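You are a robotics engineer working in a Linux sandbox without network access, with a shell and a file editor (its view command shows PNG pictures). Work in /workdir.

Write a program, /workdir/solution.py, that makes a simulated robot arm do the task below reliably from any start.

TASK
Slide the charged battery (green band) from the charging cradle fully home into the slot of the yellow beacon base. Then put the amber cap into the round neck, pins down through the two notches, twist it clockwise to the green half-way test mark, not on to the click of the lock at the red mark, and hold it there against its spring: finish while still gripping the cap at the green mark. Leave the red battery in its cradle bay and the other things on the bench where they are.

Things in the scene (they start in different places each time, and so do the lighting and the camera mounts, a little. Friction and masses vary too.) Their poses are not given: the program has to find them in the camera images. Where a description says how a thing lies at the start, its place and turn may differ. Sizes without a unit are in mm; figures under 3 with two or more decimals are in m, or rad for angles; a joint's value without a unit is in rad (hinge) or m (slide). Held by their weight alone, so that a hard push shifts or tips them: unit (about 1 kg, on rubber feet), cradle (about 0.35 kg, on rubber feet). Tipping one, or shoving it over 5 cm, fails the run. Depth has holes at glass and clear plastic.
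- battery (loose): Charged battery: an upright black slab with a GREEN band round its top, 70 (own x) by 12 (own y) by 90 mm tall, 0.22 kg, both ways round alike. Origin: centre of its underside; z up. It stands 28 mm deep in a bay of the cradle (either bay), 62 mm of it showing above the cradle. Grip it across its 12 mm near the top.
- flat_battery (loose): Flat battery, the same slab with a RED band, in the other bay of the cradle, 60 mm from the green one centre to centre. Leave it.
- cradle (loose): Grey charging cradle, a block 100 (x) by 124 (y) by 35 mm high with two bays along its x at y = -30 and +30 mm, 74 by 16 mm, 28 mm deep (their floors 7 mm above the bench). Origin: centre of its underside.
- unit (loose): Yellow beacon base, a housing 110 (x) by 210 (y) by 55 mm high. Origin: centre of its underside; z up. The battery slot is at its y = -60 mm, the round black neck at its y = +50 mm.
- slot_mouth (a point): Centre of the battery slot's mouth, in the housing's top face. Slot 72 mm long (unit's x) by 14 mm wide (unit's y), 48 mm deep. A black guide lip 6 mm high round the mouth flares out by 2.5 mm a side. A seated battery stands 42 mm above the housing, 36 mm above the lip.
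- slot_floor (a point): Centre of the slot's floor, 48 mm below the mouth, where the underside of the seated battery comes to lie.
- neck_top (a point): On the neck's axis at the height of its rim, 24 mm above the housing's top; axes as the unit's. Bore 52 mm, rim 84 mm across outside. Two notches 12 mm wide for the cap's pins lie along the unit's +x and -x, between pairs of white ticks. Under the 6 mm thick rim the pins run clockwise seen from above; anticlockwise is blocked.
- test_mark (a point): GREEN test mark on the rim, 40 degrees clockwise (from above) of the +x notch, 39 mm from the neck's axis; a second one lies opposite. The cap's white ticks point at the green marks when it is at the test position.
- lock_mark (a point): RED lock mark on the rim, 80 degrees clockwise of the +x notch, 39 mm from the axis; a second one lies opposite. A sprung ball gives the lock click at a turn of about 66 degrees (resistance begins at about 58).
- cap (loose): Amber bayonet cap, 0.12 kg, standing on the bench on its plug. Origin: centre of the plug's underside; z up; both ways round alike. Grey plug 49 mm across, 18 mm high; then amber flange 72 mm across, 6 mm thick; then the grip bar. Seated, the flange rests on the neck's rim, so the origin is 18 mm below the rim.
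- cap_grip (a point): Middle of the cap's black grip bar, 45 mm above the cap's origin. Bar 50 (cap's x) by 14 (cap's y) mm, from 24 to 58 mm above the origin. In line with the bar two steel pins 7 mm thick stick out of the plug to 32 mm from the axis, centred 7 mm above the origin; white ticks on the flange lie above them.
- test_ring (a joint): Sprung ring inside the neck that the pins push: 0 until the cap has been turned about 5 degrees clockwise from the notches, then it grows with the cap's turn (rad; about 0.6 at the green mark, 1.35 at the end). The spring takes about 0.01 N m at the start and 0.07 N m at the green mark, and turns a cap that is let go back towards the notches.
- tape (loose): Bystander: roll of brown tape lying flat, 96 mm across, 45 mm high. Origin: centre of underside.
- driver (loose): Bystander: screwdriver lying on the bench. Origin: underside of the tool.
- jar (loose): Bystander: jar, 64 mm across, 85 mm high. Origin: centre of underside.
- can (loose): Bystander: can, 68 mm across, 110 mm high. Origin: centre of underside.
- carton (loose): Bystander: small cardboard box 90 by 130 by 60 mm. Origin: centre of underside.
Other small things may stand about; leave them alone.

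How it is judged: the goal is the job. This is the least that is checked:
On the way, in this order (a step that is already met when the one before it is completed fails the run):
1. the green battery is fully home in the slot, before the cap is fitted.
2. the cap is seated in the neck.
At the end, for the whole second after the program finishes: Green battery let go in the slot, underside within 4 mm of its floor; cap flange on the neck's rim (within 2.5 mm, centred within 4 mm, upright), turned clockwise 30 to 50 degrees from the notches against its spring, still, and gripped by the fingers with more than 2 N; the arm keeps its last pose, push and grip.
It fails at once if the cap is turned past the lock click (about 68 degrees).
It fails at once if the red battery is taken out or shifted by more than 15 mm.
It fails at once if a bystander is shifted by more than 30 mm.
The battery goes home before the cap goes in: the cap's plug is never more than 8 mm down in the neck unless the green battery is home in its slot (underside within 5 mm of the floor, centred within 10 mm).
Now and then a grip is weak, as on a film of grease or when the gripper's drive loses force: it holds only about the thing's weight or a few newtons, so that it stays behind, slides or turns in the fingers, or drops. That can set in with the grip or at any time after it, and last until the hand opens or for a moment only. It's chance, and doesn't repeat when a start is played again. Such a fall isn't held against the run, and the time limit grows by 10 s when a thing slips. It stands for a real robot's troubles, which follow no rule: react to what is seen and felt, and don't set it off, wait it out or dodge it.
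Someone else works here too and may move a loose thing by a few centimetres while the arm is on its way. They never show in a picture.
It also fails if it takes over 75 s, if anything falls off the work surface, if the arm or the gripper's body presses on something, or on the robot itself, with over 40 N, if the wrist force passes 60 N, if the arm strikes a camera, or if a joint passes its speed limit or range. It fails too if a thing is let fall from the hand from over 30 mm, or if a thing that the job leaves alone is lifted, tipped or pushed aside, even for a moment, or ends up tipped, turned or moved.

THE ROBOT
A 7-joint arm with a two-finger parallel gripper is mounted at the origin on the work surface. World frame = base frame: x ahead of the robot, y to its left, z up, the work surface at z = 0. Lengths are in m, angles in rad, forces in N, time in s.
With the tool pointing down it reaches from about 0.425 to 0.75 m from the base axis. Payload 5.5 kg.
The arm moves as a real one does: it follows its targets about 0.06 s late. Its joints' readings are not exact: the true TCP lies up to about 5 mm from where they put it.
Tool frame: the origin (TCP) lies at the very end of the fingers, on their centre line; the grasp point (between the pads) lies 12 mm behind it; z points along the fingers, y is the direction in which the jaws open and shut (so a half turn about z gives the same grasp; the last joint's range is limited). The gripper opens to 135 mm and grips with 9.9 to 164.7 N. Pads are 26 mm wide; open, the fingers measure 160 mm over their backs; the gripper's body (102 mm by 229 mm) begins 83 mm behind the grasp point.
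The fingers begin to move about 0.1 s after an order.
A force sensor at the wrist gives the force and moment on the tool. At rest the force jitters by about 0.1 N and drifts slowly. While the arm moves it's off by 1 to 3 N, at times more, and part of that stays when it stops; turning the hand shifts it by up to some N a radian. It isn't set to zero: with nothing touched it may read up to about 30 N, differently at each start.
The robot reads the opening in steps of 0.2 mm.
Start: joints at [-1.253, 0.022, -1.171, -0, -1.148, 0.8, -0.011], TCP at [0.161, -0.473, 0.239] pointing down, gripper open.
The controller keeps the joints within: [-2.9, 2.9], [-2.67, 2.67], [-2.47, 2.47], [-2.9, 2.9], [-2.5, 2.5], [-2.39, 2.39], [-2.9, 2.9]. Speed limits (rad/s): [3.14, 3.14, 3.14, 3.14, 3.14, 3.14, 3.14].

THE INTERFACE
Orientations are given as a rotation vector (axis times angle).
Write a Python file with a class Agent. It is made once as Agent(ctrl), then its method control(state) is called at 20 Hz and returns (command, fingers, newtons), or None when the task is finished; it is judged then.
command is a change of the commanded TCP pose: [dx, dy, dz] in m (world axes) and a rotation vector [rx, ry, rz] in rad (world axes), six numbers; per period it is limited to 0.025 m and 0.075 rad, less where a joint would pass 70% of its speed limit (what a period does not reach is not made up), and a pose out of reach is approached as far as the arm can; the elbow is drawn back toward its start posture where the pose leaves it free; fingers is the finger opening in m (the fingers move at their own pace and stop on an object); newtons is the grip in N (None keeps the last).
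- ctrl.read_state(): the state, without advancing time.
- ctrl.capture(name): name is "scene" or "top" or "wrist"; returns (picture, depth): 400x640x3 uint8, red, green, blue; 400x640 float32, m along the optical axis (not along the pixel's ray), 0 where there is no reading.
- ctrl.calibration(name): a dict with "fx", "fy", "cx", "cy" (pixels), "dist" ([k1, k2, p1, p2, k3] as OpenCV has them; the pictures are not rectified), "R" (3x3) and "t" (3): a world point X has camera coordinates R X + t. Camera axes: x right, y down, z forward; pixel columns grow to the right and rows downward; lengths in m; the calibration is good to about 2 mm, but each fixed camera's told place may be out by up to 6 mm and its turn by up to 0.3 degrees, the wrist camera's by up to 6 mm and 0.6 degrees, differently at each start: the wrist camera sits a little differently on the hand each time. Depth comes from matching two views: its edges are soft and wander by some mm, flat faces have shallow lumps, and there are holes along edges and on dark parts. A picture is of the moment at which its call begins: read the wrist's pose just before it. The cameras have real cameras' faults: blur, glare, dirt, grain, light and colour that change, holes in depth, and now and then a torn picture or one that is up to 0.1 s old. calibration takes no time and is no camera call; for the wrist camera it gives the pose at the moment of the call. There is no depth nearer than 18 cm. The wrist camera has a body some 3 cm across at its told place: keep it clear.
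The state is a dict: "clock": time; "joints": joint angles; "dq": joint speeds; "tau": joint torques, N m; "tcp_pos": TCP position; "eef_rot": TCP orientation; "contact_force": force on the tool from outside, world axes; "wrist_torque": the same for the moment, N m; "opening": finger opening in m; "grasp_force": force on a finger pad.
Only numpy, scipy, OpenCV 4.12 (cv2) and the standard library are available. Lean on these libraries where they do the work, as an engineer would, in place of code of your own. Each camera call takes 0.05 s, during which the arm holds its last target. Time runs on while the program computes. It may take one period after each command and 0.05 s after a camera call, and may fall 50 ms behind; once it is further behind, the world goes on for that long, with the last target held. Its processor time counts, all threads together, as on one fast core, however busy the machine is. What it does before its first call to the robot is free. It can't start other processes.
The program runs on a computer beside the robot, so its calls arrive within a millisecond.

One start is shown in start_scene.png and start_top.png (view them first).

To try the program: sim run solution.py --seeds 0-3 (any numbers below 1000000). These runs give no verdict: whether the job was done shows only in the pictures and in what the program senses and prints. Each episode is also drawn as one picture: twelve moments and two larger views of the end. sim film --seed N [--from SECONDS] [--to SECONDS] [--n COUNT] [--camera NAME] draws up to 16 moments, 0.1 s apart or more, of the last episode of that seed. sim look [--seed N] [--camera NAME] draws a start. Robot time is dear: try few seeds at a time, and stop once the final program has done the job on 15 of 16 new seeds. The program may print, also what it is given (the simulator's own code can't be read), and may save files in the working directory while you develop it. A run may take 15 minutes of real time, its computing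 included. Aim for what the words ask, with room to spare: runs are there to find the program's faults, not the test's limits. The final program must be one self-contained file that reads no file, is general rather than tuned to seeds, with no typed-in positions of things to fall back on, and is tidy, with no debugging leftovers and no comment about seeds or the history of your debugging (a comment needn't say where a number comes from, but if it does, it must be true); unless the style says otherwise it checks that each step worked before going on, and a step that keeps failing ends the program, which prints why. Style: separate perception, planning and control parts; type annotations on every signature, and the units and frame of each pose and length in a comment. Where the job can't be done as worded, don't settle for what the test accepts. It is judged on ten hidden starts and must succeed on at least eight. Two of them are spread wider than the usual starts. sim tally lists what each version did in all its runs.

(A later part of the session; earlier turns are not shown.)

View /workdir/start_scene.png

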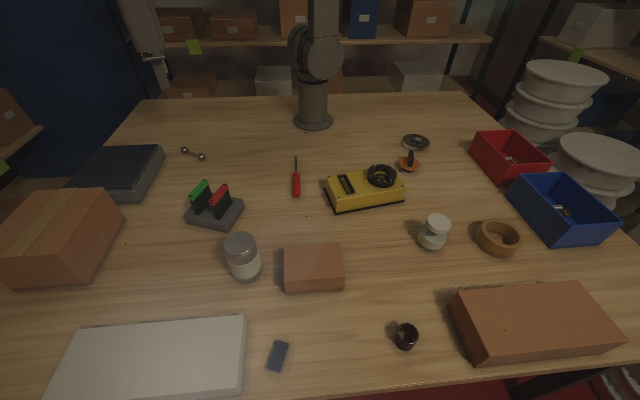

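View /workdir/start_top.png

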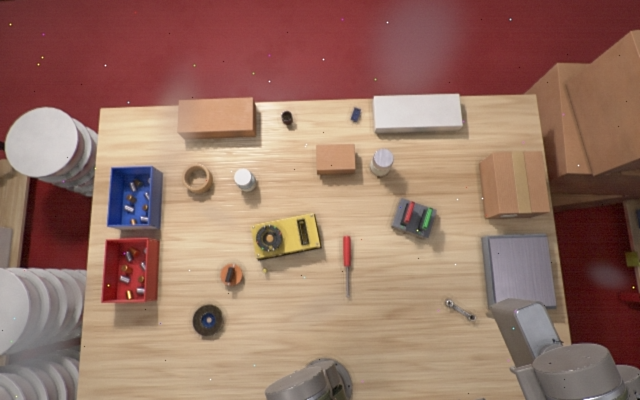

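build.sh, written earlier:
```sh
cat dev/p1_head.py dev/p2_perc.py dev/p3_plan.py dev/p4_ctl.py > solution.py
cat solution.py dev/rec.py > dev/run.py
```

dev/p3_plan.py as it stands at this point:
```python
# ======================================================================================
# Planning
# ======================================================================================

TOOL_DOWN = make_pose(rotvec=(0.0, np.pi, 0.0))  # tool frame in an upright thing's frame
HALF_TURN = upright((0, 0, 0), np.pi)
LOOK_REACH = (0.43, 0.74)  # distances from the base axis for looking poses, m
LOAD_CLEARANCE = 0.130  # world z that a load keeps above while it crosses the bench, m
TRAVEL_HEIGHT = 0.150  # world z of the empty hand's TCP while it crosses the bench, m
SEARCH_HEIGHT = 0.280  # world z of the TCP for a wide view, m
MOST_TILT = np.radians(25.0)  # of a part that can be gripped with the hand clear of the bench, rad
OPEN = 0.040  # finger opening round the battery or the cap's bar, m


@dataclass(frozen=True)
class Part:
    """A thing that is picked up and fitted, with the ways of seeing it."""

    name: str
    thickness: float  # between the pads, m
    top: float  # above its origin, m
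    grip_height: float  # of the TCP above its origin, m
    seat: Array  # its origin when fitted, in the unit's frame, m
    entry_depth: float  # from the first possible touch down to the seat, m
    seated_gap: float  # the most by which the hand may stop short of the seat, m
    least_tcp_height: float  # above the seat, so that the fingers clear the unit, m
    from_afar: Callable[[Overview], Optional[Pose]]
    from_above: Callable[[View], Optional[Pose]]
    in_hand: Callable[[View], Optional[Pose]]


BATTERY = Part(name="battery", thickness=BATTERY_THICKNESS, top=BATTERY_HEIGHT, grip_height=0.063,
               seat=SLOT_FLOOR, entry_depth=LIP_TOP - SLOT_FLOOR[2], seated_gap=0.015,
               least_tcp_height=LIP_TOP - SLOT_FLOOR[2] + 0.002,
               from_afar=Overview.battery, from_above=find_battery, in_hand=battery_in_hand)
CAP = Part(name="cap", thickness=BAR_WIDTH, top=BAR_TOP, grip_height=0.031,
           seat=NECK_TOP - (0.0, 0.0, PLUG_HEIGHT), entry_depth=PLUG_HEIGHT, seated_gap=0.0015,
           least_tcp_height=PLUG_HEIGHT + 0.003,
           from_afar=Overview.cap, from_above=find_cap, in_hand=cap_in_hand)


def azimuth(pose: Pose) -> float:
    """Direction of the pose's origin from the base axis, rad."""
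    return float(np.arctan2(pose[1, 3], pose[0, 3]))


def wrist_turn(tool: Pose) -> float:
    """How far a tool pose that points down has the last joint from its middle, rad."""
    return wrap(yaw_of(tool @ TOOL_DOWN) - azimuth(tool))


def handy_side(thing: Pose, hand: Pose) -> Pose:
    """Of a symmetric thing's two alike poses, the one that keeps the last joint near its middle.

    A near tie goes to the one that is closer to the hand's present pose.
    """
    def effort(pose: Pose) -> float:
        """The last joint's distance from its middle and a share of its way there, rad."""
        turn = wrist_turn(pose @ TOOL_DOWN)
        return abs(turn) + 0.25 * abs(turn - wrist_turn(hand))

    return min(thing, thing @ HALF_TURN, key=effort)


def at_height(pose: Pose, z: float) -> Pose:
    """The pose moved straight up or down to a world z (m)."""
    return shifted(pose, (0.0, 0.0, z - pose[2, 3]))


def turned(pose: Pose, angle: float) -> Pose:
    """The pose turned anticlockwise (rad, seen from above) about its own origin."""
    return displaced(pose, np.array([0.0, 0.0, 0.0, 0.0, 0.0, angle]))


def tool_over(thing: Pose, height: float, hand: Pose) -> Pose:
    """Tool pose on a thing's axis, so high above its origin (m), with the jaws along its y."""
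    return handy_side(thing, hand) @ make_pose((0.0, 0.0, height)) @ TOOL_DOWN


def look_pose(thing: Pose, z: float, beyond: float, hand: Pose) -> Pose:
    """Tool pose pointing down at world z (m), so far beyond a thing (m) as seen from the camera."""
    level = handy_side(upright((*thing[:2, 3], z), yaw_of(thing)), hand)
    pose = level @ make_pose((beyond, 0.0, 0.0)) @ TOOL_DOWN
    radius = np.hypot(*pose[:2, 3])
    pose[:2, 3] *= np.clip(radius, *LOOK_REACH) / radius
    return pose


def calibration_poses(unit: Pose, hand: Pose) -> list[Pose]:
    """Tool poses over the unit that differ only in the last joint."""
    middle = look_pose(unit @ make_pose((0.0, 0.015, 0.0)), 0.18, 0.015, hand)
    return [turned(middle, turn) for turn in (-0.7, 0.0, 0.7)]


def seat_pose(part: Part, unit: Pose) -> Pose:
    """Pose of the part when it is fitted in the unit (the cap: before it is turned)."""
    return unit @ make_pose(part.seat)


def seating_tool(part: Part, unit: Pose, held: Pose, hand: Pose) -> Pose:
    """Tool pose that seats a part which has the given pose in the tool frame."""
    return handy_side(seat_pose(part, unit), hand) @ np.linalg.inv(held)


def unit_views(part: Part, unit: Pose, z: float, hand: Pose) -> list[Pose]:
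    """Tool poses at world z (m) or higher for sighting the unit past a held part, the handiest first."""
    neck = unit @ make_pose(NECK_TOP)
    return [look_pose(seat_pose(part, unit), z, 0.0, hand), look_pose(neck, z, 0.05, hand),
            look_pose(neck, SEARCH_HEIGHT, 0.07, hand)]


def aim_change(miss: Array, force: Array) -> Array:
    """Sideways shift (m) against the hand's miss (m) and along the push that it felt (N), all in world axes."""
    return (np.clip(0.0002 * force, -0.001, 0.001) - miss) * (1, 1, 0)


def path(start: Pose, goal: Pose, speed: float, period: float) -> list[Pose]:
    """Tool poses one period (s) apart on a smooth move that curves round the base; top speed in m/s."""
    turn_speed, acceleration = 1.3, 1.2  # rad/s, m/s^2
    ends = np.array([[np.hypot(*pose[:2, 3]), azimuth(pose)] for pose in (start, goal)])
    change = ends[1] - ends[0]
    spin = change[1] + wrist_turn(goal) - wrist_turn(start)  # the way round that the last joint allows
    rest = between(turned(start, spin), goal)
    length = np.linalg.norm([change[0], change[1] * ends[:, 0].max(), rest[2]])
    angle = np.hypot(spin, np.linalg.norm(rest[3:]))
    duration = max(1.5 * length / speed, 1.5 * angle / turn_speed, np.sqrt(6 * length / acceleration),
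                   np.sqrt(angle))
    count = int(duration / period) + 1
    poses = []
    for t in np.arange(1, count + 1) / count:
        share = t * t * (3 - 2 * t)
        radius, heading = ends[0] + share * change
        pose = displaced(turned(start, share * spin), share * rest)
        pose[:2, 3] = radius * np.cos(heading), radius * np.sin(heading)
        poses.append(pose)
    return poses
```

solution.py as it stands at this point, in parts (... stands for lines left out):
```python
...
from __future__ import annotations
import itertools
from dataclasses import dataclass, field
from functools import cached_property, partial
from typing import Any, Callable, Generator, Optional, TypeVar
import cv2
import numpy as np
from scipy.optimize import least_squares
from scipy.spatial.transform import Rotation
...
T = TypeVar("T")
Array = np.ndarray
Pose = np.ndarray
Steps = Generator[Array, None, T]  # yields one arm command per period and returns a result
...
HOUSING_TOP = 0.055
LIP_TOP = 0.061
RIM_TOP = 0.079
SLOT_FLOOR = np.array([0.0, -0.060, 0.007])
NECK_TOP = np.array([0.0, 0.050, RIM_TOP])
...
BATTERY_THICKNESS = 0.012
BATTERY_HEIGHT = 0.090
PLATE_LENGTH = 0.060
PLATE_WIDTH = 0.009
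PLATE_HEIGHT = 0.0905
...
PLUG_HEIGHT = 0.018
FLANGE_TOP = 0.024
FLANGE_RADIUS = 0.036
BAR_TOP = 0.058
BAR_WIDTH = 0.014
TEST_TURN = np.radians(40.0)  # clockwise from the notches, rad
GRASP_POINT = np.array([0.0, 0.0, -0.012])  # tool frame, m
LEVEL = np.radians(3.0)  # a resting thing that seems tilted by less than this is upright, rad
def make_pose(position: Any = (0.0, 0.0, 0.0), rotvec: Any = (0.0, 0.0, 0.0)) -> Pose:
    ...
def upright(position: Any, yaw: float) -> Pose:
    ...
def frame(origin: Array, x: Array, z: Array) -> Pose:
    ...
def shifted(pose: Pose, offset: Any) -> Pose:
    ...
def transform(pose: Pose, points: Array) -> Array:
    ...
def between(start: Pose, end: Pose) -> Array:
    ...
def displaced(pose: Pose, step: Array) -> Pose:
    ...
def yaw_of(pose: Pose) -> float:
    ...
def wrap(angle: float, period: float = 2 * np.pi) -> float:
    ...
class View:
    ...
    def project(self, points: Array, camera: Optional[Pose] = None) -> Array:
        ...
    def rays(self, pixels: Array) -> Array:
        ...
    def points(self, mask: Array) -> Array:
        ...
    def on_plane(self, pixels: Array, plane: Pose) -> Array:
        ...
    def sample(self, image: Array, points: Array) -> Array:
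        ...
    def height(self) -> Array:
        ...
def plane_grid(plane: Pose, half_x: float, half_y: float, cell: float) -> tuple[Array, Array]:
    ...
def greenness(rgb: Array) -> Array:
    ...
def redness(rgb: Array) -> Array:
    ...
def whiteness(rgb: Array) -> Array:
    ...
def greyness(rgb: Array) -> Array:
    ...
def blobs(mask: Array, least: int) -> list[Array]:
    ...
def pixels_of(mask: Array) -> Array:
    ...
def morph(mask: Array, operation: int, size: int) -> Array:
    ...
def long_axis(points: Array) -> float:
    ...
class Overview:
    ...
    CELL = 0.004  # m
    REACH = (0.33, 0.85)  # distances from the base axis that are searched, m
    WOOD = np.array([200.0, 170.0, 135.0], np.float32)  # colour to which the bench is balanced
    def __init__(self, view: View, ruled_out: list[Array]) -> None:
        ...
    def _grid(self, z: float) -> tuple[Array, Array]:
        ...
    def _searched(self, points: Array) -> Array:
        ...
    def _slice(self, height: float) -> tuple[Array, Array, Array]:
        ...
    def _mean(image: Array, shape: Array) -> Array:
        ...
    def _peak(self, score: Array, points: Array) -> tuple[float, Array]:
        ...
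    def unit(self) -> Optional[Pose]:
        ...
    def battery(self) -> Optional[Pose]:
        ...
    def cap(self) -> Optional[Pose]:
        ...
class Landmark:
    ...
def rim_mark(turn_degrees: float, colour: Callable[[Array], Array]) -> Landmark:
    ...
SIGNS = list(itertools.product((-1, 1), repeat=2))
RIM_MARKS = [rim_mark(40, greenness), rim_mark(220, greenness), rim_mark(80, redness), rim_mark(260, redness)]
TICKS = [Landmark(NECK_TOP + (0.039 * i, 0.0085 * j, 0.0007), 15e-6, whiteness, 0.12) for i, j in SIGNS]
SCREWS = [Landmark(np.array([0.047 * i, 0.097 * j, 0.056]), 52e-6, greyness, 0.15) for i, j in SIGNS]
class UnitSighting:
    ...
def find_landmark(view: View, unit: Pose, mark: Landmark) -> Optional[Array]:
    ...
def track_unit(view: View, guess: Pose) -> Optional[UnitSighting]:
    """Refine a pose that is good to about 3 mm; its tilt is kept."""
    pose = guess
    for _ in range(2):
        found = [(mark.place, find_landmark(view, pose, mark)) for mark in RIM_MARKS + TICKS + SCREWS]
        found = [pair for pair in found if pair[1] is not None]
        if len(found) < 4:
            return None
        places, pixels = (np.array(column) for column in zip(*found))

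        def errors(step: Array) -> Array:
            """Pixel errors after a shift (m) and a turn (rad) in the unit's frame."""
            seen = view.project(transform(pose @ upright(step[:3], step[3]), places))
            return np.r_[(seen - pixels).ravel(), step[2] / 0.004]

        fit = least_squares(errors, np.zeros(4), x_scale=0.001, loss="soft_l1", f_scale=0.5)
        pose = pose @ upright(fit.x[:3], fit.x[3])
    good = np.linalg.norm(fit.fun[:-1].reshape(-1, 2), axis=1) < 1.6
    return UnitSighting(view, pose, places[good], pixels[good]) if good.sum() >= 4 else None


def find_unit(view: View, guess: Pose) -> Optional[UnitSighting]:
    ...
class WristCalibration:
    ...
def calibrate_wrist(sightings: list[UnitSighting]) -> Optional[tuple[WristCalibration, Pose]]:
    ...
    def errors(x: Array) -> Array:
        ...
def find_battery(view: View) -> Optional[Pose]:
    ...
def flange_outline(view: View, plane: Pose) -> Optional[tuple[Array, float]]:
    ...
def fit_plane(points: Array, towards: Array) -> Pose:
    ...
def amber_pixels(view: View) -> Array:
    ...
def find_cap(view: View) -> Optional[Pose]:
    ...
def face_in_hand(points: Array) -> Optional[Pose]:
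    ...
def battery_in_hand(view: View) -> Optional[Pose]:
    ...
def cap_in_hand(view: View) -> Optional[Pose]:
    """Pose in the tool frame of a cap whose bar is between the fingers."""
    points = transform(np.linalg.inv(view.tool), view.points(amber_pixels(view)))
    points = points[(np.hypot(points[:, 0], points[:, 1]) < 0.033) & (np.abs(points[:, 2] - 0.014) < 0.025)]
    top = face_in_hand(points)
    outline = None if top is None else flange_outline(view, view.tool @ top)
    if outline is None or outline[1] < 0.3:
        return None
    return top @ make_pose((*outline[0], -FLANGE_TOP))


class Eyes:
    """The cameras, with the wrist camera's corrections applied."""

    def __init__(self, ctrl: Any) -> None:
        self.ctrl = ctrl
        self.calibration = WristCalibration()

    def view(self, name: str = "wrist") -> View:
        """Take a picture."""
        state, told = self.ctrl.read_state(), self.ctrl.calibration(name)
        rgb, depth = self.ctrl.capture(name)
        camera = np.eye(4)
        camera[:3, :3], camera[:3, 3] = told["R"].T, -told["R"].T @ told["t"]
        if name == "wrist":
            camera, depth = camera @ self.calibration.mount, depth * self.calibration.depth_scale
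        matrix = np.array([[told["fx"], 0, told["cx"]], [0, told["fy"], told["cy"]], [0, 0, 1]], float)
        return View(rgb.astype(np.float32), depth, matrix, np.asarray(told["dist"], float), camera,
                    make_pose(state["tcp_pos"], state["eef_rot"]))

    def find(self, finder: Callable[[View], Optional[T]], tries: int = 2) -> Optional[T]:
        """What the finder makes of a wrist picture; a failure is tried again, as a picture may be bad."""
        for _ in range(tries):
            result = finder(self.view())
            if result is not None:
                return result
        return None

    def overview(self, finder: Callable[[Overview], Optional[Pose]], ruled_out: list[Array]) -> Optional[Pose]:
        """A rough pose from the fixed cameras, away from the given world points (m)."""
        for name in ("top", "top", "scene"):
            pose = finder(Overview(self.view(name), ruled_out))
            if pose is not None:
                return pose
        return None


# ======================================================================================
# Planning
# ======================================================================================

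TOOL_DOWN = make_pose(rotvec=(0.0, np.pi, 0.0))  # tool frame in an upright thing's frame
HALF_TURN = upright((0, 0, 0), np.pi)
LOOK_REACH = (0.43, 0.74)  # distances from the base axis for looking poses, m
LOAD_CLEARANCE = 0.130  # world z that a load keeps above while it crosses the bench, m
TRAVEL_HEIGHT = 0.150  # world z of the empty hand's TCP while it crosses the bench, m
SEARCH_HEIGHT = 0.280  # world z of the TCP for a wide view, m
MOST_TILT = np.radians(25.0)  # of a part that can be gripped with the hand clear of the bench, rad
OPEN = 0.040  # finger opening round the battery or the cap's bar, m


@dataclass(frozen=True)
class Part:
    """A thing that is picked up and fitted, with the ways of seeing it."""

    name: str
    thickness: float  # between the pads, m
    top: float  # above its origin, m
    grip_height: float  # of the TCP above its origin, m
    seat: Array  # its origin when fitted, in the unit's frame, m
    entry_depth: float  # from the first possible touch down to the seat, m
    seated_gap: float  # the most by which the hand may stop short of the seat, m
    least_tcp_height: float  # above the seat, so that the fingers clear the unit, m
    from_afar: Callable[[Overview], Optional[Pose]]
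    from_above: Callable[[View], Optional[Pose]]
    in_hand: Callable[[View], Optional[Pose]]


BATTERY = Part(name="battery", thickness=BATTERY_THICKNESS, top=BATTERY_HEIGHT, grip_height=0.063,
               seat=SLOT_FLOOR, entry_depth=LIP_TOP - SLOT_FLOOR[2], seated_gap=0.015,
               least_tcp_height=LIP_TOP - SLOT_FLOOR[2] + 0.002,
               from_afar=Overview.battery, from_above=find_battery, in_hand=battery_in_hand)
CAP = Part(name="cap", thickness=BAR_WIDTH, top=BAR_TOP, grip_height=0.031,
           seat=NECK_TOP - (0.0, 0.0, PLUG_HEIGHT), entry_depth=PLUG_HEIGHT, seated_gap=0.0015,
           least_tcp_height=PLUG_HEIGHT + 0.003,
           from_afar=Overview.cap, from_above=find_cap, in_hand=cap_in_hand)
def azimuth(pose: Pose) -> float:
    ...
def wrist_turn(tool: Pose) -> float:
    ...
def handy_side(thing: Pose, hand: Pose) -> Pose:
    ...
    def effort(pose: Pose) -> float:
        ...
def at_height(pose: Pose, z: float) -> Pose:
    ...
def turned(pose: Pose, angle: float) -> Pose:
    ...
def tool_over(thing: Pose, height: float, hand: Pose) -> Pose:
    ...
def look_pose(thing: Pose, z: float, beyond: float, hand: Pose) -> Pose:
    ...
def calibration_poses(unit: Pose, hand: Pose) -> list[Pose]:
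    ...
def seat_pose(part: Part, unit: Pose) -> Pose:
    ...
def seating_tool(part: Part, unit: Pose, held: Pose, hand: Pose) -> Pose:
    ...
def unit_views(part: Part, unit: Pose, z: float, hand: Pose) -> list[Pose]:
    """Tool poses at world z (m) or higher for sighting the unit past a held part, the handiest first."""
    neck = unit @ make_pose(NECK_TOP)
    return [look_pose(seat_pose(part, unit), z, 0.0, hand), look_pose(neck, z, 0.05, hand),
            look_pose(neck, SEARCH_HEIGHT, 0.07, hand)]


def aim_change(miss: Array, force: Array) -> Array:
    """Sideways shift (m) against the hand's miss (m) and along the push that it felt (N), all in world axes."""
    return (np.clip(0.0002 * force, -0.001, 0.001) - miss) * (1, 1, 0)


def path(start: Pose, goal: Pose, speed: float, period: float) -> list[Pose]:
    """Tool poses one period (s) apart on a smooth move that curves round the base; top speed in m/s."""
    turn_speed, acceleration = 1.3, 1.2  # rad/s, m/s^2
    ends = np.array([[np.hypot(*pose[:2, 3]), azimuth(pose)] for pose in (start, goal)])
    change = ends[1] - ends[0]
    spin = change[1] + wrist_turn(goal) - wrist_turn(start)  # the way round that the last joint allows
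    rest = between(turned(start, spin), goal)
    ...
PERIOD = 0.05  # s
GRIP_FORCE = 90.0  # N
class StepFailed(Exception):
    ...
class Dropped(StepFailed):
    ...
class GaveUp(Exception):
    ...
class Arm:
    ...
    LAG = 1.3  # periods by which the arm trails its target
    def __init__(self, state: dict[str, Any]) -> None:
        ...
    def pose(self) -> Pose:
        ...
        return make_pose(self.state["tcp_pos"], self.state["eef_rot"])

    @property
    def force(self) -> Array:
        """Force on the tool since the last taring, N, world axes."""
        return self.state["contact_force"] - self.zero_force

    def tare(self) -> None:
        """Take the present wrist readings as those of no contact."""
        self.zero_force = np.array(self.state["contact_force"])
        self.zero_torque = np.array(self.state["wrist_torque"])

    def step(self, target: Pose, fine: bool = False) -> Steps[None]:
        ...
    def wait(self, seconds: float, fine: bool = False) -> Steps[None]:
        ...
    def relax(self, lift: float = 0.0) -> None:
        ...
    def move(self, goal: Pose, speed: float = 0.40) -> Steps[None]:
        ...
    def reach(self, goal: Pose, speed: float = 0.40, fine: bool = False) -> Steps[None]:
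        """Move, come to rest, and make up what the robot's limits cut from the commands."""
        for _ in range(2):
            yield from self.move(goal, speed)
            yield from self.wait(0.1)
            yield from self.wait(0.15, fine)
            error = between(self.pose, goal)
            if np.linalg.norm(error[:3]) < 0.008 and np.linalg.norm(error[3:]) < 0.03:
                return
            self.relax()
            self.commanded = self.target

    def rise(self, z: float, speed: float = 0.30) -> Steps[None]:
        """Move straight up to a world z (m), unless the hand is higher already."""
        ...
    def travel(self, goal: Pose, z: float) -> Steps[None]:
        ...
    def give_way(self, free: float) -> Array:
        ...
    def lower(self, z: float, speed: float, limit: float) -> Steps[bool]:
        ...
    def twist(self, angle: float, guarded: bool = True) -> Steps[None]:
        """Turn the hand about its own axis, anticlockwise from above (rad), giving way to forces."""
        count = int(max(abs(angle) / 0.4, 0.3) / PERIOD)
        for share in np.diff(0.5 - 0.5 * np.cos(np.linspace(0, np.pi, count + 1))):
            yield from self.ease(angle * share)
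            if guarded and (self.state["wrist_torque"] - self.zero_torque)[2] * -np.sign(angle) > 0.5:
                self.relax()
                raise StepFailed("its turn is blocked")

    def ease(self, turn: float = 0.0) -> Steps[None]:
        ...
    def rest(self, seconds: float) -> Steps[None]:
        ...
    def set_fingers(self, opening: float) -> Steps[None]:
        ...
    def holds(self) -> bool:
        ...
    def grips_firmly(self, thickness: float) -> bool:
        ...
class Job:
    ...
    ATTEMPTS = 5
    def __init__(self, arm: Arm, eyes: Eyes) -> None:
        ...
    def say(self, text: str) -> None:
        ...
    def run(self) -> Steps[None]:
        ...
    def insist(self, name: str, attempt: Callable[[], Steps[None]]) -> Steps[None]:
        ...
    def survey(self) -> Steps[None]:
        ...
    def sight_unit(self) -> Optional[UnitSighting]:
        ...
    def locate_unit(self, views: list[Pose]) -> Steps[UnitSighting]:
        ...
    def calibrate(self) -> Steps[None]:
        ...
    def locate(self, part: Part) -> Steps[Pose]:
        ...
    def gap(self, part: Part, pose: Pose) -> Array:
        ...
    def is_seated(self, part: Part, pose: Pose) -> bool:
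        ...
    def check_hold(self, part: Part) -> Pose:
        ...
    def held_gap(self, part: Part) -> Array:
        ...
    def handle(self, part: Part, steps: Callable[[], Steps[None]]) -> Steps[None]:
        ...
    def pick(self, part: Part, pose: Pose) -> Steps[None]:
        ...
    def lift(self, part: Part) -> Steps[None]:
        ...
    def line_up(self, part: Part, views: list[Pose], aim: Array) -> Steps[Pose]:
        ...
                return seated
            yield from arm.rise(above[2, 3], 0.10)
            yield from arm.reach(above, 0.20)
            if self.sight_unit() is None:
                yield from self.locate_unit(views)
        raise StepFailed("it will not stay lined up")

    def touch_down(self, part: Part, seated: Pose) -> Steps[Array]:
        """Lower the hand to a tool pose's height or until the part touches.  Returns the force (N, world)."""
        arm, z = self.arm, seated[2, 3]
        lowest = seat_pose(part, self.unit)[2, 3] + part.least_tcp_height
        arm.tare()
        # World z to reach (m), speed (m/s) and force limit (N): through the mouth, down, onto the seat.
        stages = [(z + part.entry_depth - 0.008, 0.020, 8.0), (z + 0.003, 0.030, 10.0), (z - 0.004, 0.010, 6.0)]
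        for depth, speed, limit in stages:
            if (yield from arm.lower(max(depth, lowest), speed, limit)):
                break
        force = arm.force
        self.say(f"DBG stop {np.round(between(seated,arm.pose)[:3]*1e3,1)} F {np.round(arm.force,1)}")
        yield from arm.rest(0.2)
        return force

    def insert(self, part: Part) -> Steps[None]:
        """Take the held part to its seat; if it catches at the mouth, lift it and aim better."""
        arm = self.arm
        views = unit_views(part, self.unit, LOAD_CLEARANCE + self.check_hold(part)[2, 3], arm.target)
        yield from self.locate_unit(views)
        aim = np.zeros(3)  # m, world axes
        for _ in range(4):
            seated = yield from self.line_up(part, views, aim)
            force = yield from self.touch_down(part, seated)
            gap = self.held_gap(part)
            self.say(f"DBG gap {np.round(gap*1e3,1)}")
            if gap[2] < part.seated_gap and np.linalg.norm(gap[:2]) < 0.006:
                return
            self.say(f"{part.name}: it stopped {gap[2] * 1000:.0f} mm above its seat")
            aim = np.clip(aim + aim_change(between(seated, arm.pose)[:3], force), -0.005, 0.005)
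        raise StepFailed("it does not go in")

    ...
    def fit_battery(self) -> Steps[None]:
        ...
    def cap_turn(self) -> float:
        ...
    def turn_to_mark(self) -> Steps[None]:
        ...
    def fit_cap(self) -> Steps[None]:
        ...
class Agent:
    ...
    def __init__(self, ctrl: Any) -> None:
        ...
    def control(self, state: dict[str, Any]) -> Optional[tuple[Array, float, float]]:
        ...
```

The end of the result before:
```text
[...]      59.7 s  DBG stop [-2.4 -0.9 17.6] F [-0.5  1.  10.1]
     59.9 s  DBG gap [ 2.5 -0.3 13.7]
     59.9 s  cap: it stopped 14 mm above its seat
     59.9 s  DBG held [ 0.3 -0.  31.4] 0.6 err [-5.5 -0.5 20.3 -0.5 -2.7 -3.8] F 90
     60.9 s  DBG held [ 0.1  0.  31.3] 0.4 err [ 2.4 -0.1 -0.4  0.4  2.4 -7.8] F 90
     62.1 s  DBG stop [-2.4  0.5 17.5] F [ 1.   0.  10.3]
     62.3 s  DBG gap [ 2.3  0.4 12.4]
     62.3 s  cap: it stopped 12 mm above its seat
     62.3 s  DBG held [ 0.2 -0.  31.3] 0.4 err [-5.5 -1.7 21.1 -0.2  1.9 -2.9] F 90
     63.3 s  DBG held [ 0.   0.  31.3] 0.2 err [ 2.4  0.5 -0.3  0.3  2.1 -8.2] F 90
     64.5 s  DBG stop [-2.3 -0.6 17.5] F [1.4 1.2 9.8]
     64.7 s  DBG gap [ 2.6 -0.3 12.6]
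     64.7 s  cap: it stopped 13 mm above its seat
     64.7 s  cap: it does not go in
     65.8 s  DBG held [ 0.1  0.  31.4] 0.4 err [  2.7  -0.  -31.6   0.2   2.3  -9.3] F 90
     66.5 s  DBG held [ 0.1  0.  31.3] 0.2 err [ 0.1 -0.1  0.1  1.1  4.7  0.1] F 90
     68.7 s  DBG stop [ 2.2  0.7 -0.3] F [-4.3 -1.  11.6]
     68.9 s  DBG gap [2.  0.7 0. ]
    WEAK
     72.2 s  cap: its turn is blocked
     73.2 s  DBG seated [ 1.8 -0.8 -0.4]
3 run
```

```bash
cd /workdir; python3 - <<'E'
exec(open('dev/ed.py').read())
cut(P3,'def aim_change(','def path(','''def aim_change(miss: Array, force: Array) -> Array:
    """Sideways shift (m) against the hand's miss (m) and along the push that it felt (N), all in world axes."""
    push = force * (1, 1, 0)
    return 0.001 * push / max(float(np.linalg.norm(push)), 3.0) - 0.5 * miss * (1, 1, 0)


''')
cut(P4,'    def touch_down(','        arm, z =','''    def touch_down(self, part: Part, seated: Pose) -> Steps[Array]:
        """Lower the hand to a tool pose's height or until the part touches.

        Returns how the aim should change (m, world axes) if that was not the seat.
        """
''')
sub(P4,'        force = arm.force\n','        change = aim_change(between(seated, arm.pose)[:3], arm.force)\n')
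sub(P4,'        return force\n','        return change\n')
sub(P4,'force = yield from self.touch_down','change = yield from self.touch_down')
sub(P4,'aim + aim_change(between(seated, arm.pose)[:3], force)','aim + change')
cut(P4,'''        for _ in range(2):
            yield from self.move(goal, speed)''','    def rise(','''        for _ in range(2):
            yield from self.move(goal, speed)
            yield from self.wait(0.1)
            for seconds in (0.15, 0.25, 0.25):
                yield from self.wait(seconds, fine)
                error = between(self.pose, self.commanded)
                if np.linalg.norm(error[:3]) < 0.003 and np.linalg.norm(error[3:]) < 0.015:
                    return
            print('DBG resync',error)
            self.relax()
            self.commanded = self.target

''')
import pickle,glob,numpy as np
E=[]
for f in glob.glob('data/run_2247*.pkl')+glob.glob('data/run_2245*.pkl')+glob.glob('data/run_225*.pkl'):
    n,log,*_=pickle.load(open(f,'rb')); p=log[0][0]['tcp_pos'].copy(); still=0
    for st,r in log[:-1]:
        if still==5: E.append(np.linalg.norm(p-st['tcp_pos'])*1e3)
        still=still+1 if np.abs(r[0]).max()<1e-5 else 0
        p+=r[0][:3]
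print(len(E),np.percentile(E,[50,90,97,99,100]))
E
sh dev/build.sh; (cat solution.py; cat <<'E'
def job(a):
    for r,z in [(.55,.2),(.72,.15),(.76,.15),(.74,.28),(.80,.28),(.86,.2),(.55,.2),(.44,.1),(.40,.1),(.36,.28),(.55,.2)]:
        g=upright((r*np.cos(-.1),r*np.sin(-.1),max(z,.14)),-.1)@TOOL_DOWN
        yield from a.move(g); yield from a.wait(.6); print(r,z,np.round(between(g,a.pose)*1e3,1),np.round(a.state['joints'],2))
class Agent(Agent):
    def __init__(s,c): super().__init__(c); s.steps=job(s.arm)
E
) > dev/reach.py; sim run dev/reach.py --seeds 0
```

```text
257 [1.08518205 1.95443163 2.63894474 2.93242208 3.52119008]
seed 0: ran (18.3 s)
  peaks (forces smoothed over 0.04 s; joint_speed as a share of its limit): {'wrist_N': 2.48, 'joint_speed': 0.71}
  printed:
    0.55 0.2 [ 0.  -0.2  0.5 -0.1 -1.1  0.7] [-0.11  0.15 -1.13  0.   -1.07  0.79 -0.01]
    0.72 0.15 [ 1.1 -0.4  0.4 -0.2 -2.5 -0.5] [-0.11  0.66 -0.66  0.   -0.79  1.04 -0.01]
    0.76 0.15 [ 1.4 -0.5  2.1 -0.4 -4.6 -0.1] [-0.11  0.8  -0.48  0.   -0.67  1.18 -0.01]
    0.74 0.28 [ 0.3 -0.2 -1.2  0.1  0.7 -0.1] [-0.11  0.83 -0.24  0.   -0.51  1.56 -0.01]
    0.8 0.28 [-20.2   1.6  -5.7  -1.7 -16.4  -0.1] [-0.11  1.08 -0.    0.   -0.    2.04 -0.01]
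    0.86 0.2 [-32.9   3.2 -12.6  -3.5 -32.8  -0. ] [-0.11  1.19  0.    0.   -0.    1.92 -0.01]
    0.55 0.2 [-33.6   3.  -11.3  -3.7 -34.1  -0.3] [-0.11 -0.07 -1.41  0.   -0.87  0.89 -0.01]
    0.44 0.1 [-34.3   2.9 -12.1  -3.8 -33.3  -0.1] [-0.12 -0.36 -1.74  0.   -1.09  0.63 -0.02]
    0.4 0.1 [-34.7   2.9 -12.8  -3.7 -32.2  -0.1] [-0.12 -0.46 -1.8   0.   -1.2   0.57 -0.02]
    0.36 0.28 [-35.5   3.  -11.5  -3.5 -29.6   0.3] [-0.12 -0.48 -1.5   0.   -1.34  0.76 -0.02]
    0.55 0.2 [-32.9   2.9 -12.1  -3.6 -32.8   0.2] [-0.11  0.   -1.31  0.   -1.09  0.71 -0.01]
seed 0 drawn, picture: /workdir/pics/film_44_0.png
1 run
```

```bash
cd /workdir; sed -i 's/LOOK_REACH = (0.43, 0.74)/LOOK_REACH = (0.42, 0.75)/' dev/p3_plan.py; cat > dev/bias.py <<'E'

_st=seating_tool
def seating_tool(part,unit,held,hand):
    global _a
    if '_a' not in globals(): _a=(unit[0,3]*300)%6.28; print('BIAS',np.cos(_a)*2.5,np.sin(_a)*2.5)
    return shifted(_st(part,unit,held,hand),(.0025*np.cos(_a),.0025*np.sin(_a),0))
E
echo 'cat dev/run.py dev/bias.py > dev/run_bias.py' >> dev/build.sh; sh dev/build.sh; sim run dev/run_bias.py --seeds 16-19 | cut -c1-250 | grep -v -e drawn -e printed -e "DBG held" -e stopped.[0-9]
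```

```text
seed 16: ran (42.94 s, 0.34 s of it while the program computed)
  peaks (forces smoothed over 0.04 s; joint_speed as a share of its limit): {'wrist_N': 22.35, 'joint_speed': 0.4}; upsets: ['unit was moved 20 mm at 2.8 s']
    REC data/run_6863722382.pkl
      8.0 s  DBG seated [ 1.200e+00 -2.666e+02  2.000e-01]
    BIAS -0.8005321280922172 2.3683640581405863
     15.6 s  DBG stop [ 0.2 -0.4 48. ] F [-2.8 -7.4 21.6]
     15.8 s  DBG gap [-0.6  2.1 48. ]
     19.9 s  DBG stop [ 0.  -1.6  0.5] F [-2.   0.2 10. ]
     20.1 s  DBG gap [-0.7  0.8  0.4]
     21.9 s  DBG seated [-0.   0.2  0.4]
     21.9 s  the battery is home
     23.5 s  DBG seated [-130.3  158.3  -60.5]
     31.3 s  DBG stop [ 0.1 -0.  17.5] F [-1.  -1.9 12.9]
     31.5 s  DBG gap [-0.7  2.4 17.3]
     33.5 s  DBG stop [-0.4 -0.8 17.6] F [-0.3 -1.5 10.2]
     33.7 s  DBG gap [-1.1  1.7 17.2]
     35.8 s  DBG stop [-0.3 -0.7 17.7] F [-1.1 -1.8 11.6]
     36.0 s  DBG gap [-1.1  1.8 17.1]
     39.1 s  DBG stop [-0.2 -1.4  0.1] F [0.3 0.2 9.5]
     39.3 s  DBG gap [-0.6  0.9 -0.2]
     41.5 s  DBG end gap [-0.9  0.4  0.2] turn 40.0 F [ 0.6  0.1 17.1] grip 90
     41.6 s  holding the cap 40 degrees from the notches
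seed 17: ran (60.56 s, 0.51 s of it while the program computed)
  peaks (forces smoothed over 0.04 s; joint_speed as a share of its limit): {'wrist_N': 25.64, 'joint_speed': 0.39}
    REC data/run_6863772272.pkl
      8.0 s  DBG seated [-249.5 -205.5    0.6]
    BIAS -1.1003556512292256 2.2448201355137356
     15.7 s  DBG stop [ 0.6 -0.5 47.7] F [-4.4 -7.2 23.9]
     15.9 s  DBG gap [-0.6  1.9 47.6]
     20.1 s  DBG stop [ 0.3 -2.3 -0.2] F [2.3 0.  6.8]
     20.3 s  DBG gap [-0.7 -0.  -0.1]
     22.1 s  DBG seated [ 0.  -0.3  0.1]
     22.1 s  the battery is home
     24.7 s  DBG seated [-216.4  369.7  -61.1]
     33.0 s  DBG stop [ 0.1  0.3 17.8] F [-2.6 -1.3 11.7]
     33.2 s  DBG gap [-1.   2.6 17.6]
     35.3 s  DBG stop [-1.  -1.  17.7] F [-2.6 -1.  14.9]
     35.5 s  DBG gap [-2.2  1.1 17.4]
     37.6 s  DBG stop [-0.9 -0.6 17.6] F [-2.4  0.9 19.1]
     37.9 s  DBG gap [-1.9  1.6 17.4]
     39.9 s  DBG stop [-1.2 -0.1 17.9] F [-1.7 -1.5 14.7]
     40.1 s  DBG gap [-2.2  2.3 17.6]
     40.1 s  cap: it does not go in
     43.2 s  DBG stop [-0.2  0.  17.8] F [-0.4 -1.4 10.2]
     43.4 s  DBG gap [-1.2  2.6 17.6]
     45.5 s  DBG stop [ 0.4 -0.4 17.5] F [-3.  -1.6 16.5]
     45.7 s  DBG gap [ 0.1  1.5 16.8]
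     47.8 s  DBG stop [-0.7 -1.5 17.7] F [-0.2 -0.8  9.1]
     48.0 s  DBG gap [-1.2  0.7 17.2]
     50.1 s  DBG stop [-0.7 -0.  17.7] F [-3.5 -1.2 13.9]
     50.3 s  DBG gap [-1.5  2.3 17.7]
     50.3 s  cap: it does not go in
     53.5 s  DBG stop [ 0.2  0.4 17.8] F [-1.6 -1.3 12.4]
     53.7 s  DBG gap [-0.9  2.8 17.5]
     56.7 s  DBG stop [-0.1 -1.4  0.2] F [ 0.8 -1.3 10.9]
     56.9 s  DBG gap [-0.7  0.8 -0.4]
     59.1 s  DBG end gap [-0.8  0.8  0.2] turn 39.6 F [ 0.9 -2.1 13.5] grip 90
     59.3 s  holding the cap 40 degrees from the notches
seed 18: stopped at 75.00 s: out of time (75.0 s, 0.35 s of it while the program computed)
  peaks (forces smoothed over 0.04 s; joint_speed as a share of its limit): {'wrist_N': 17.02, 'joint_speed': 0.46}; upsets: ['unit was moved 35 mm at 2.2 s']
    REC data/run_6863484718.pkl
      7.5 s  DBG seated [ -73.8 -363.2    0. ]
    BIAS -1.8141806012633155 1.72010137666356
     17.1 s  DBG stop [ 0.9 -1.5  0.5] F [0.8 0.3 6.8]
     17.4 s  DBG gap [-0.8  0.2  0.5]
     19.1 s  DBG seated [ 0.4 -0.4  0.6]
     19.1 s  the battery is home
     21.1 s  DBG seated [-54.6 262.4 -60.6]
     28.9 s  DBG stop [ 0.   0.4 17.7] F [-2.  -1.9 13.7]
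     29.1 s  DBG gap [-1.7  2.2 17.3]
     31.1 s  DBG stop [-0.6 -1.  17.7] F [-0.7 -0.4 12.5]
     31.3 s  DBG gap [-2.2  0.3 17.5]
     33.4 s  DBG stop [-0.7 -0.2 17.6] F [-1.3 -1.4 13.9]
     33.5 s  DBG gap [-2.7  1.6 17.4]
     35.6 s  DBG stop [-0.8 -1.2 17.6] F [-1.7  0.2 13.9]
     35.8 s  DBG gap [-2.9  0.6 17.4]
     35.8 s  cap: it does not go in
     38.8 s  DBG stop [ 0.1 -0.5 17.5] F [-0.4 -0.6  8.6]
     39.0 s  DBG gap [-1.5  1.1 17.3]
     41.0 s  DBG stop [-0.3  0.1 17.6] F [-1.7 -0.8 14.3]
     41.1 s  DBG gap [-2.1  1.8 17.4]
     43.1 s  DBG stop [-0.6 -0.8 17.7] F [-0.  -0.3 12.7]
     43.4 s  DBG gap [-2.3  0.9 17.6]
     45.4 s  DBG stop [-0.4 -0.  17.6] F [-1.1 -1.1 12.5]
     45.6 s  DBG gap [-2.1  1.6 17.4]
     45.6 s  cap: it does not go in
     48.5 s  DBG stop [ 0.1 -0.4 17.6] F [-0.4 -0.3  8.8]
     48.8 s  DBG gap [-1.5  1.2 17.3]
     50.8 s  DBG stop [-0.3 -0.1 17.7] F [-1.1 -1.4 11.5]
     51.0 s  DBG gap [-2.   1.5 17.5]
     53.0 s  DBG stop [-0.4 -0.3 17.7] F [-2.3 -1.3 14.8]
     53.1 s  DBG gap [-2.3  1.4 17.2]
     55.2 s  DBG stop [-0.9 -1.3 17.7] F [-1.3 -0.1 14.3]
     55.4 s  DBG gap [-2.8  0.3 17.5]
     55.4 s  cap: it does not go in
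     58.5 s  DBG stop [ 0.6  0.2 17.4] F [-2.3 -1.8 16.5]
     58.7 s  DBG gap [-1.   1.8 17.2]
     60.8 s  DBG stop [-1.1 -0.8 17.6] F [-2.4 -0.2 14.4]
     61.0 s  DBG gap [-2.9  1.  17.5]
     63.0 s  DBG stop [-1.3 -0.8 17.7] F [-1.9  0.  15.2]
     63.2 s  DBG gap [-3.3  1.  17.6]
     65.2 s  DBG stop [-1.3 -0.2 17.9] F [-1.9 -0.8 14.6]
     65.4 s  DBG gap [-3.   1.5 17.5]
     65.4 s  cap: it does not go in
     68.8 s  DBG stop [ 0.5  0.  17.3] F [-1.8 -1.9 17.9]
     69.0 s  DBG gap [-1.2  1.7 17.2]
     71.0 s  DBG stop [-0.9 -0.6 17.6] F [-1.4 -0.8 14.7]
     71.2 s  DBG gap [-2.8  1.1 17.5]
     73.2 s  DBG stop [-0.9 -1.  17.7] F [-2.1 -0.5 14.5]
     73.5 s  DBG gap [-2.8  0.7 17.5]
seed 19: stopped at 75.00 s: out of time (75.0 s, 0.86 s of it while the program computed)
  peaks (forces smoothed over 0.04 s; joint_speed as a share of its limit): {'wrist_N': 19.39, 'joint_speed': 0.39}
    REC data/run_6862828555.pkl
      8.0 s  DBG seated [-184.5 -228.7    0.4]
    BIAS -1.089813040636459 2.2499572299176522
     15.8 s  DBG stop [ 0.4 -0.3 47.9] F [-1.6 -4.2 15.6]
     16.0 s  DBG gap [-1.5  1.9 48. ]
     20.2 s  DBG stop [ 0.5 -1.5  0.5] F [ 0.7 -1.3  6.9]
     20.4 s  DBG gap [-1.1  1.1  0.5]
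     22.1 s  DBG seated [0.7 0.4 0.3]
     22.1 s  the battery is home
     23.7 s  DBG seated [-104.2  144.5  -60.9]
     31.1 s  DBG stop [ 0.2 -0.4 17.3] F [-2.4 -1.6 16.2]
     31.3 s  DBG gap [-0.8  2.  17.1]
     33.5 s  DBG stop [-0.8 -0.5 17.8] F [-2.  -0.9 14.3]
     33.6 s  DBG gap [-1.9  2.  17.1]
     35.7 s  DBG stop [-1.  -1.1 17.8] F [-2.  -0.9 13.5]
     35.9 s  DBG gap [-1.9  1.2 16.9]
     38.0 s  DBG stop [-1.4  0.1 17.9] F [-2.7 -1.4 16.4]
     38.2 s  DBG gap [-2.4  2.5 17.3]
     38.2 s  cap: it does not go in
     41.3 s  DBG stop [ 0.1  0.3 17.6] F [-0.9  1.   9.8]
     41.5 s  DBG gap [-1.   2.6 17.6]
     43.6 s  DBG stop [-0.3  0.  17.6] F [-2.4 -0.2  9.7]
     43.8 s  DBG gap [-1.4  2.4 17.1]
     45.9 s  DBG stop [-1.  -0.5 17.6] F [-2.5 -1.5 15.7]
     46.1 s  DBG gap [-2.   2.  16.9]
     48.2 s  DBG stop [-1.5 -0.2 18.3] F [-0.2 -0.6  8.1]
     48.4 s  DBG gap [-2.3  2.  17. ]
     48.4 s  cap: it does not go in
     51.7 s  DBG stop [ 0.3 -0.5 17.6] F [-1.2  1.1 13.2]
     51.9 s  DBG gap [-0.7  1.7 16.6]
     54.0 s  DBG stop [-0.6  1.  17.6] F [-1.2 -2.3 13.9]
     54.2 s  DBG gap [-1.9  3.3 17.7]
     56.2 s  DBG stop [-0.7 -0.8 17.9] F [-2.6 -1.3 15.3]
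     56.4 s  DBG gap [-1.5  1.6 16.8]
     58.6 s  DBG stop [-1.2 -0.8 17.5] F [-0.1 -0.6  8.8]
     58.8 s  DBG gap [-2.2  1.7 17.1]
     58.8 s  cap: it does not go in
     62.1 s  DBG stop [ 0.6  0.3 17.3] F [-2.5 -2.5 18.5]
     62.3 s  DBG gap [-0.4  2.6 17.4]
     64.3 s  DBG stop [-0.8 -1.1 18. ] F [-1.6 -0.9 12.4]
     64.5 s  DBG gap [-1.2  1.2 16.6]
     66.5 s  DBG stop [-1.  -0.7 17.7] F [-1.9 -0.8 13.8]
     66.7 s  DBG gap [-2.   1.7 17. ]
     68.8 s  DBG stop [-1.1 -1.2 17.8] F [-1.4 -0.7 15.2]
     69.0 s  DBG gap [-2.1  1.  17.4]
     69.0 s  cap: it does not go in
     72.3 s  DBG stop [ 0.2 -0.5 17.7] F [-0.5 -1.4 10.8]
     72.5 s  DBG gap [-0.7  1.9 17. ]
     74.6 s  DBG stop [-0.3 -0.2 17.7] F [-1.6 -2.1 14.3]
     74.8 s  DBG gap [-1.4  2.1 17. ]
4 run
```

```bash
cd /workdir; python3 - <<'E'
import pickle,numpy as np
np.set_printoptions(precision=1,suppress=True,linewidth=170)
for f,ts in [('6863722382',[31.3,33.5,35.8]),('6863772272',[33,35.3,37.6,39.9,43.2,45.5,47.8,50.1,53.5]),('6863484718',[28.9,31.1,33.4,35.6,38.8,41.0,43.1,45.4,48.5,50.8,53,55.2])]:
    n,log,*_=pickle.load(open('data/run_%s.pkl'%f,'rb')); T=np.array([l[0]['clock'] for l in log]); F=np.array([l[0]['contact_force'] for l in log]); M=np.array([l[0]['wrist_torque'] for l in log])
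    for t in ts:
        i=np.argmin(abs(T-t)); z=i-22; out=[]
        while F[i-1,2]-F[z,2]>8: i-=1
        if F[i,2]-F[z,2]<8: i+=1
        for j in (slice(i,i+1),slice(i+2,i+5)):
          f_=F[j].mean(0)-F[z]; m=M[j].mean(0)-M[z]
          out+=[np.array([-(m[1]+h*f_[0]),m[0]-h*f_[1]])/f_[2]*1e3 for h in (.22,.26,.30)]+['|']
        print(t,f_,*out)
E
```

```text
31.3 [-1.6 -2.4 15.7] [-15.5  14.2] [-12.9  20.6] [-10.2  26.9] | [-15.1   9.9] [-11.   16.1] [-6.9 22.2] |
33.5 [-1.8 -0.6 11.7] [-23.2  12.9] [-19.9  17.7] [-16.6  22.6] | [-21.1  14.3] [-14.8  16.2] [-8.5 18.1] |
35.8 [-1.7 -2.4 13.7] [-21.2  15.7] [-17.   22.5] [-12.7  29.3] | [-20.5  13.5] [-15.4  20.6] [-10.4  27.6] |
33 [-3.4 -1.4 16. ] [-28.4   7.4] [-19.4  10.9] [-10.5  14.4] | [-22.6   5.7] [-14.    9.2] [-5.5 12.7] |
35.3 [-2.   1.9 14.9] [-19.4   9.1] [-15.  12.] [-10.7  14.9] | [-20.6  23. ] [-15.1  17.9] [-9.7 12.8] |
37.6 [-3.   0.7 20.1] [-23.1  20.9] [-17.9  19.2] [-12.6  17.5] | [-22.5  21.3] [-16.6  19.9] [-10.6  18.5] |
39.9 [-2.3 -1.8 18. ] [-20.6  11.8] [-15.7  15.7] [-10.7  19.6] | [-20.8   9.2] [-15.8  13.1] [-10.8  17. ] |
43.2 [-3.1 -1.6 13.6] [-26.1  11.6] [-22.1  16.9] [-18.2  22.2] | [-29.4  13.5] [-20.4  18.4] [-11.3  23.2] |
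45.5 [ 0.4 -1.3  0.3] [-21.1   6.2] [-14.9   9.1] [-8.7 12.1] | [ -45.7 -366.9] [ -95.6 -214.4] [-145.5  -62. ] |
47.8 [ 1.2 -1.3  0.2] [-22.6  19.7] [-22.3  23.1] [-22.1  26.6] | [ 710.3 -259.9] [451.9  26.9] [193.5 313.6] |
50.1 [-2.9 -1.8 16.7] [-31.6   9.6] [-25.2  13.3] [-18.8  17.1] | [-28.6  12.7] [-21.7  17.1] [-14.8  21.4] |
53.5 [-2.6 -1.9 16.1] [-11.2  12.2] [-5.6 16.9] [-0.1 21.6] | [-17.8  10.5] [-11.5  15.3] [-5.1 20.1] |
28.9 [-2.4 -1.9 15.6] [-15.6  12.6] [-9.6 17.7] [-3.6 22.8] | [-21.6  12.4] [-15.4  17.3] [-9.3 22.3] |
31.1 [-0.9  2.1 12.1] [-21.5   7.7] [-19.8   9.4] [-18.1  11. ] | [-23.9  16.4] [-20.9   9.6] [-17.9   2.8] |
33.4 [-2.6 -1.4 17.5] [-27.   14.2] [-23.3  18.3] [-19.7  22.5] | [-28.1   8. ] [-22.2  11.1] [-16.2  14.2] |
35.6 [-2.7  0.1 15.8] [-24.7  -0.7] [-19.5  -0.9] [-14.3  -1.2] | [-27.9  -1. ] [-21.1  -1.3] [-14.2  -1.7] |
38.8 [ 0.6 -1.1  5.3] [-16.7  15.2] [-13.7  19. ] [-10.7  22.8] | [-1.7  6.8] [-6.3 15.5] [-10.8  24.2] |
41.0 [-2.7 -1.3 16. ] [-28.    6.7] [-23.4  10.1] [-18.7  13.5] | [-26.7   6.5] [-19.9   9.8] [-13.1  13.1] |
43.1 [-1.9 -0.5 13.1] [-20.5   6.8] [-19.8   8.3] [-19.1   9.8] | [-25.3   6.5] [-19.4   8.2] [-13.5   9.8] |
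45.4 [-2.8 -1.4 15.1] [-27.   11.3] [-22.2  15.5] [-17.4  19.6] | [-24.7   8.6] [-17.3  12.2] [-9.9 15.8] |
48.5 [-0.8 -0.3  8.9] [-27.4   7.2] [-26.1   8.2] [-24.8   9.3] | [-21.8  14.5] [-17.9  15.8] [-14.1  17. ] |
50.8 [-2.5 -1.1 13.6] [-22.7  15.9] [-17.3  20.6] [-11.9  25.3] | [-23.1   7.9] [-15.7  11.3] [-8.3 14.6] |
53 [-2.7 -1.1 17.3] [-19.2   7.1] [-13.1   9.9] [-7.  12.8] | [-22.3   6.2] [-15.9   8.9] [-9.6 11.5] |
55.2 [-2.3 -0.1 15.6] [-25.7  -1.6] [-20.   -1.9] [-14.3  -2.2] | [-28.7  -1.4] [-22.9  -1.3] [-17.1  -1.1] |
```

```bash
cd /workdir; python3 - <<'E'
exec(open('dev/ed.py').read())
cut(P3,'def aim_change(','def path(','''def aim_change(part: Part, miss: Array, force: Array, moment: Array) -> Array:
    """Sideways shift (m) for the next try after a part has caught at the mouth.

    miss (m) is the hand's error, force (N) and moment (N m) the wrist's load; all in world axes.
    """
    if part.flared_mouth:  # the flare pushes towards the middle
        way = force[:2] / max(float(np.linalg.norm(force[:2])), 3.0)
    else:  # a flat rim bears on the side that overhangs
        lever = SENSOR_BEHIND_TCP + part.grip_height
        contact = np.array([-moment[1] - lever * force[0], moment[0] - lever * force[1]]) / max(force[2], 5.0)
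        way = -contact / max(float(np.linalg.norm(contact)), 0.015)
    return np.r_[0.001 * way - 0.5 * miss[:2], 0.0]


''')
sub(P3,'''OPEN = 0.040''','''SENSOR_BEHIND_TCP = 0.23  # from the point about which the wrist's moment is read, m
OPEN = 0.040''')
sub(P3,'''    from_afar: Callable''','''    flared_mouth: bool
    from_afar: Callable''')
sub(P3,'SLOT_FLOOR[2] + 0.002,','SLOT_FLOOR[2] + 0.002, flared_mouth=True,')
sub(P3,'PLUG_HEIGHT + 0.003,','PLUG_HEIGHT + 0.003, flared_mouth=False,')
sub(P4,'aim_change(between(seated, arm.pose)[:3], arm.force)','aim_change(part, between(seated, arm.pose)[:3], arm.force, arm.moment)')
sub(P4,'''    def tare(self)''','''    @property
    def moment(self) -> Array:
        """Moment on the tool since the last taring, N m, world axes."""
        return self.state["wrist_torque"] - self.zero_torque

    def tare(self)''')
sub(P4,'(self.state["wrist_torque"] - self.zero_torque)[2] * -np','self.moment[2] * -np')
E
sh dev/build.sh; sim run dev/run_bias.py --seeds 17-19 | cut -c1-250 | grep -v -e drawn -e printed -e "DBG held" -e stopped.[0-9] -e DBG.stop
```

```text
seed 17: ran (56.88 s, 0.38 s of it while the program computed)
  peaks (forces smoothed over 0.04 s; joint_speed as a share of its limit): {'wrist_N': 36.57, 'joint_speed': 0.39}
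    REC data/run_7206470237.pkl
      8.1 s  DBG seated [-249.6 -205.5    0.6]
    BIAS -1.0566561714957488 2.265717929319523
     15.9 s  DBG gap [-0.4  1.8 48.3]
     18.5 s  DBG gap [-0.7  0.9 47.4]
     21.0 s  DBG gap [-1.   0.8 47.5]
     23.6 s  DBG gap [ 0.3  1.6 48.5]
     23.6 s  battery: it does not go in
     27.4 s  DBG gap [ 0.3  2.  47.6]
     30.0 s  DBG gap [-1.5  0.4 47. ]
     32.6 s  DBG gap [-0.2  2.  48.9]
     37.0 s  DBG gap [-0.8  0.3  0.1]
     38.8 s  DBG seated [-0.  -0.2  0.2]
     38.8 s  the battery is home
     41.4 s  DBG seated [-217.2  367.2  -60.9]
     50.1 s  DBG gap [-1.2  2.4 17.5]
     53.2 s  DBG gap [ 0.4  1.4 -0.6]
     55.4 s  DBG end gap [0.8 1.2 0.2] turn 39.6 F [ 0.3 -3.6 12. ] grip 90
     55.6 s  holding the cap 40 degrees from the notches
seed 18: ran (35.93 s, 0.12 s of it while the program computed)
  peaks (forces smoothed over 0.04 s; joint_speed as a share of its limit): {'wrist_N': 12.45, 'joint_speed': 0.46}; upsets: ['unit was moved 35 mm at 2.2 s']
    REC data/run_7206503197.pkl
      7.4 s  DBG seated [ -73.7 -363.3   -0. ]
    BIAS -1.8217418871328852 1.712091264116932
     17.3 s  DBG gap [-1.5  0.2  0.4]
     19.1 s  DBG seated [ 0.3 -0.4  0.3]
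     19.1 s  the battery is home
     21.0 s  DBG seated [-54.3 262.4 -60.9]
     29.1 s  DBG gap [-1.6  1.9 17.4]
     32.3 s  DBG gap [-1.1  0.  -0.2]
     34.5 s  DBG end gap [-1.3 -0.2 -0.1] turn 39.9 F [ 2.2  0.6 13.1] grip 90
     34.6 s  holding the cap 40 degrees from the notches
seed 19: ran (38.0 s, 0.3 s of it while the program computed)
  peaks (forces smoothed over 0.04 s; joint_speed as a share of its limit): {'wrist_N': 14.45, 'joint_speed': 0.39}
    REC data/run_7206708074.pkl
      8.1 s  DBG seated [-184.4 -228.8    0.5]
    BIAS -1.0717793844409376 2.2586033186656316
     15.9 s  DBG gap [-1.4  1.7 48.1]
     20.3 s  DBG gap [-0.6  0.5  0.4]
     22.1 s  DBG seated [0.5 0.1 0.3]
     22.1 s  the battery is home
     23.6 s  DBG seated [-104.1  144.5  -60.9]
     31.1 s  DBG gap [-0.6  2.2 17.4]
     34.4 s  DBG gap [-0.5  1.2 -0.2]
     36.5 s  DBG end gap [-0.5  1.1  0.2] turn 40.0 F [ 0.8 -4.4 16.6] grip 90
     36.7 s  holding the cap 40 degrees from the notches
3 run
```

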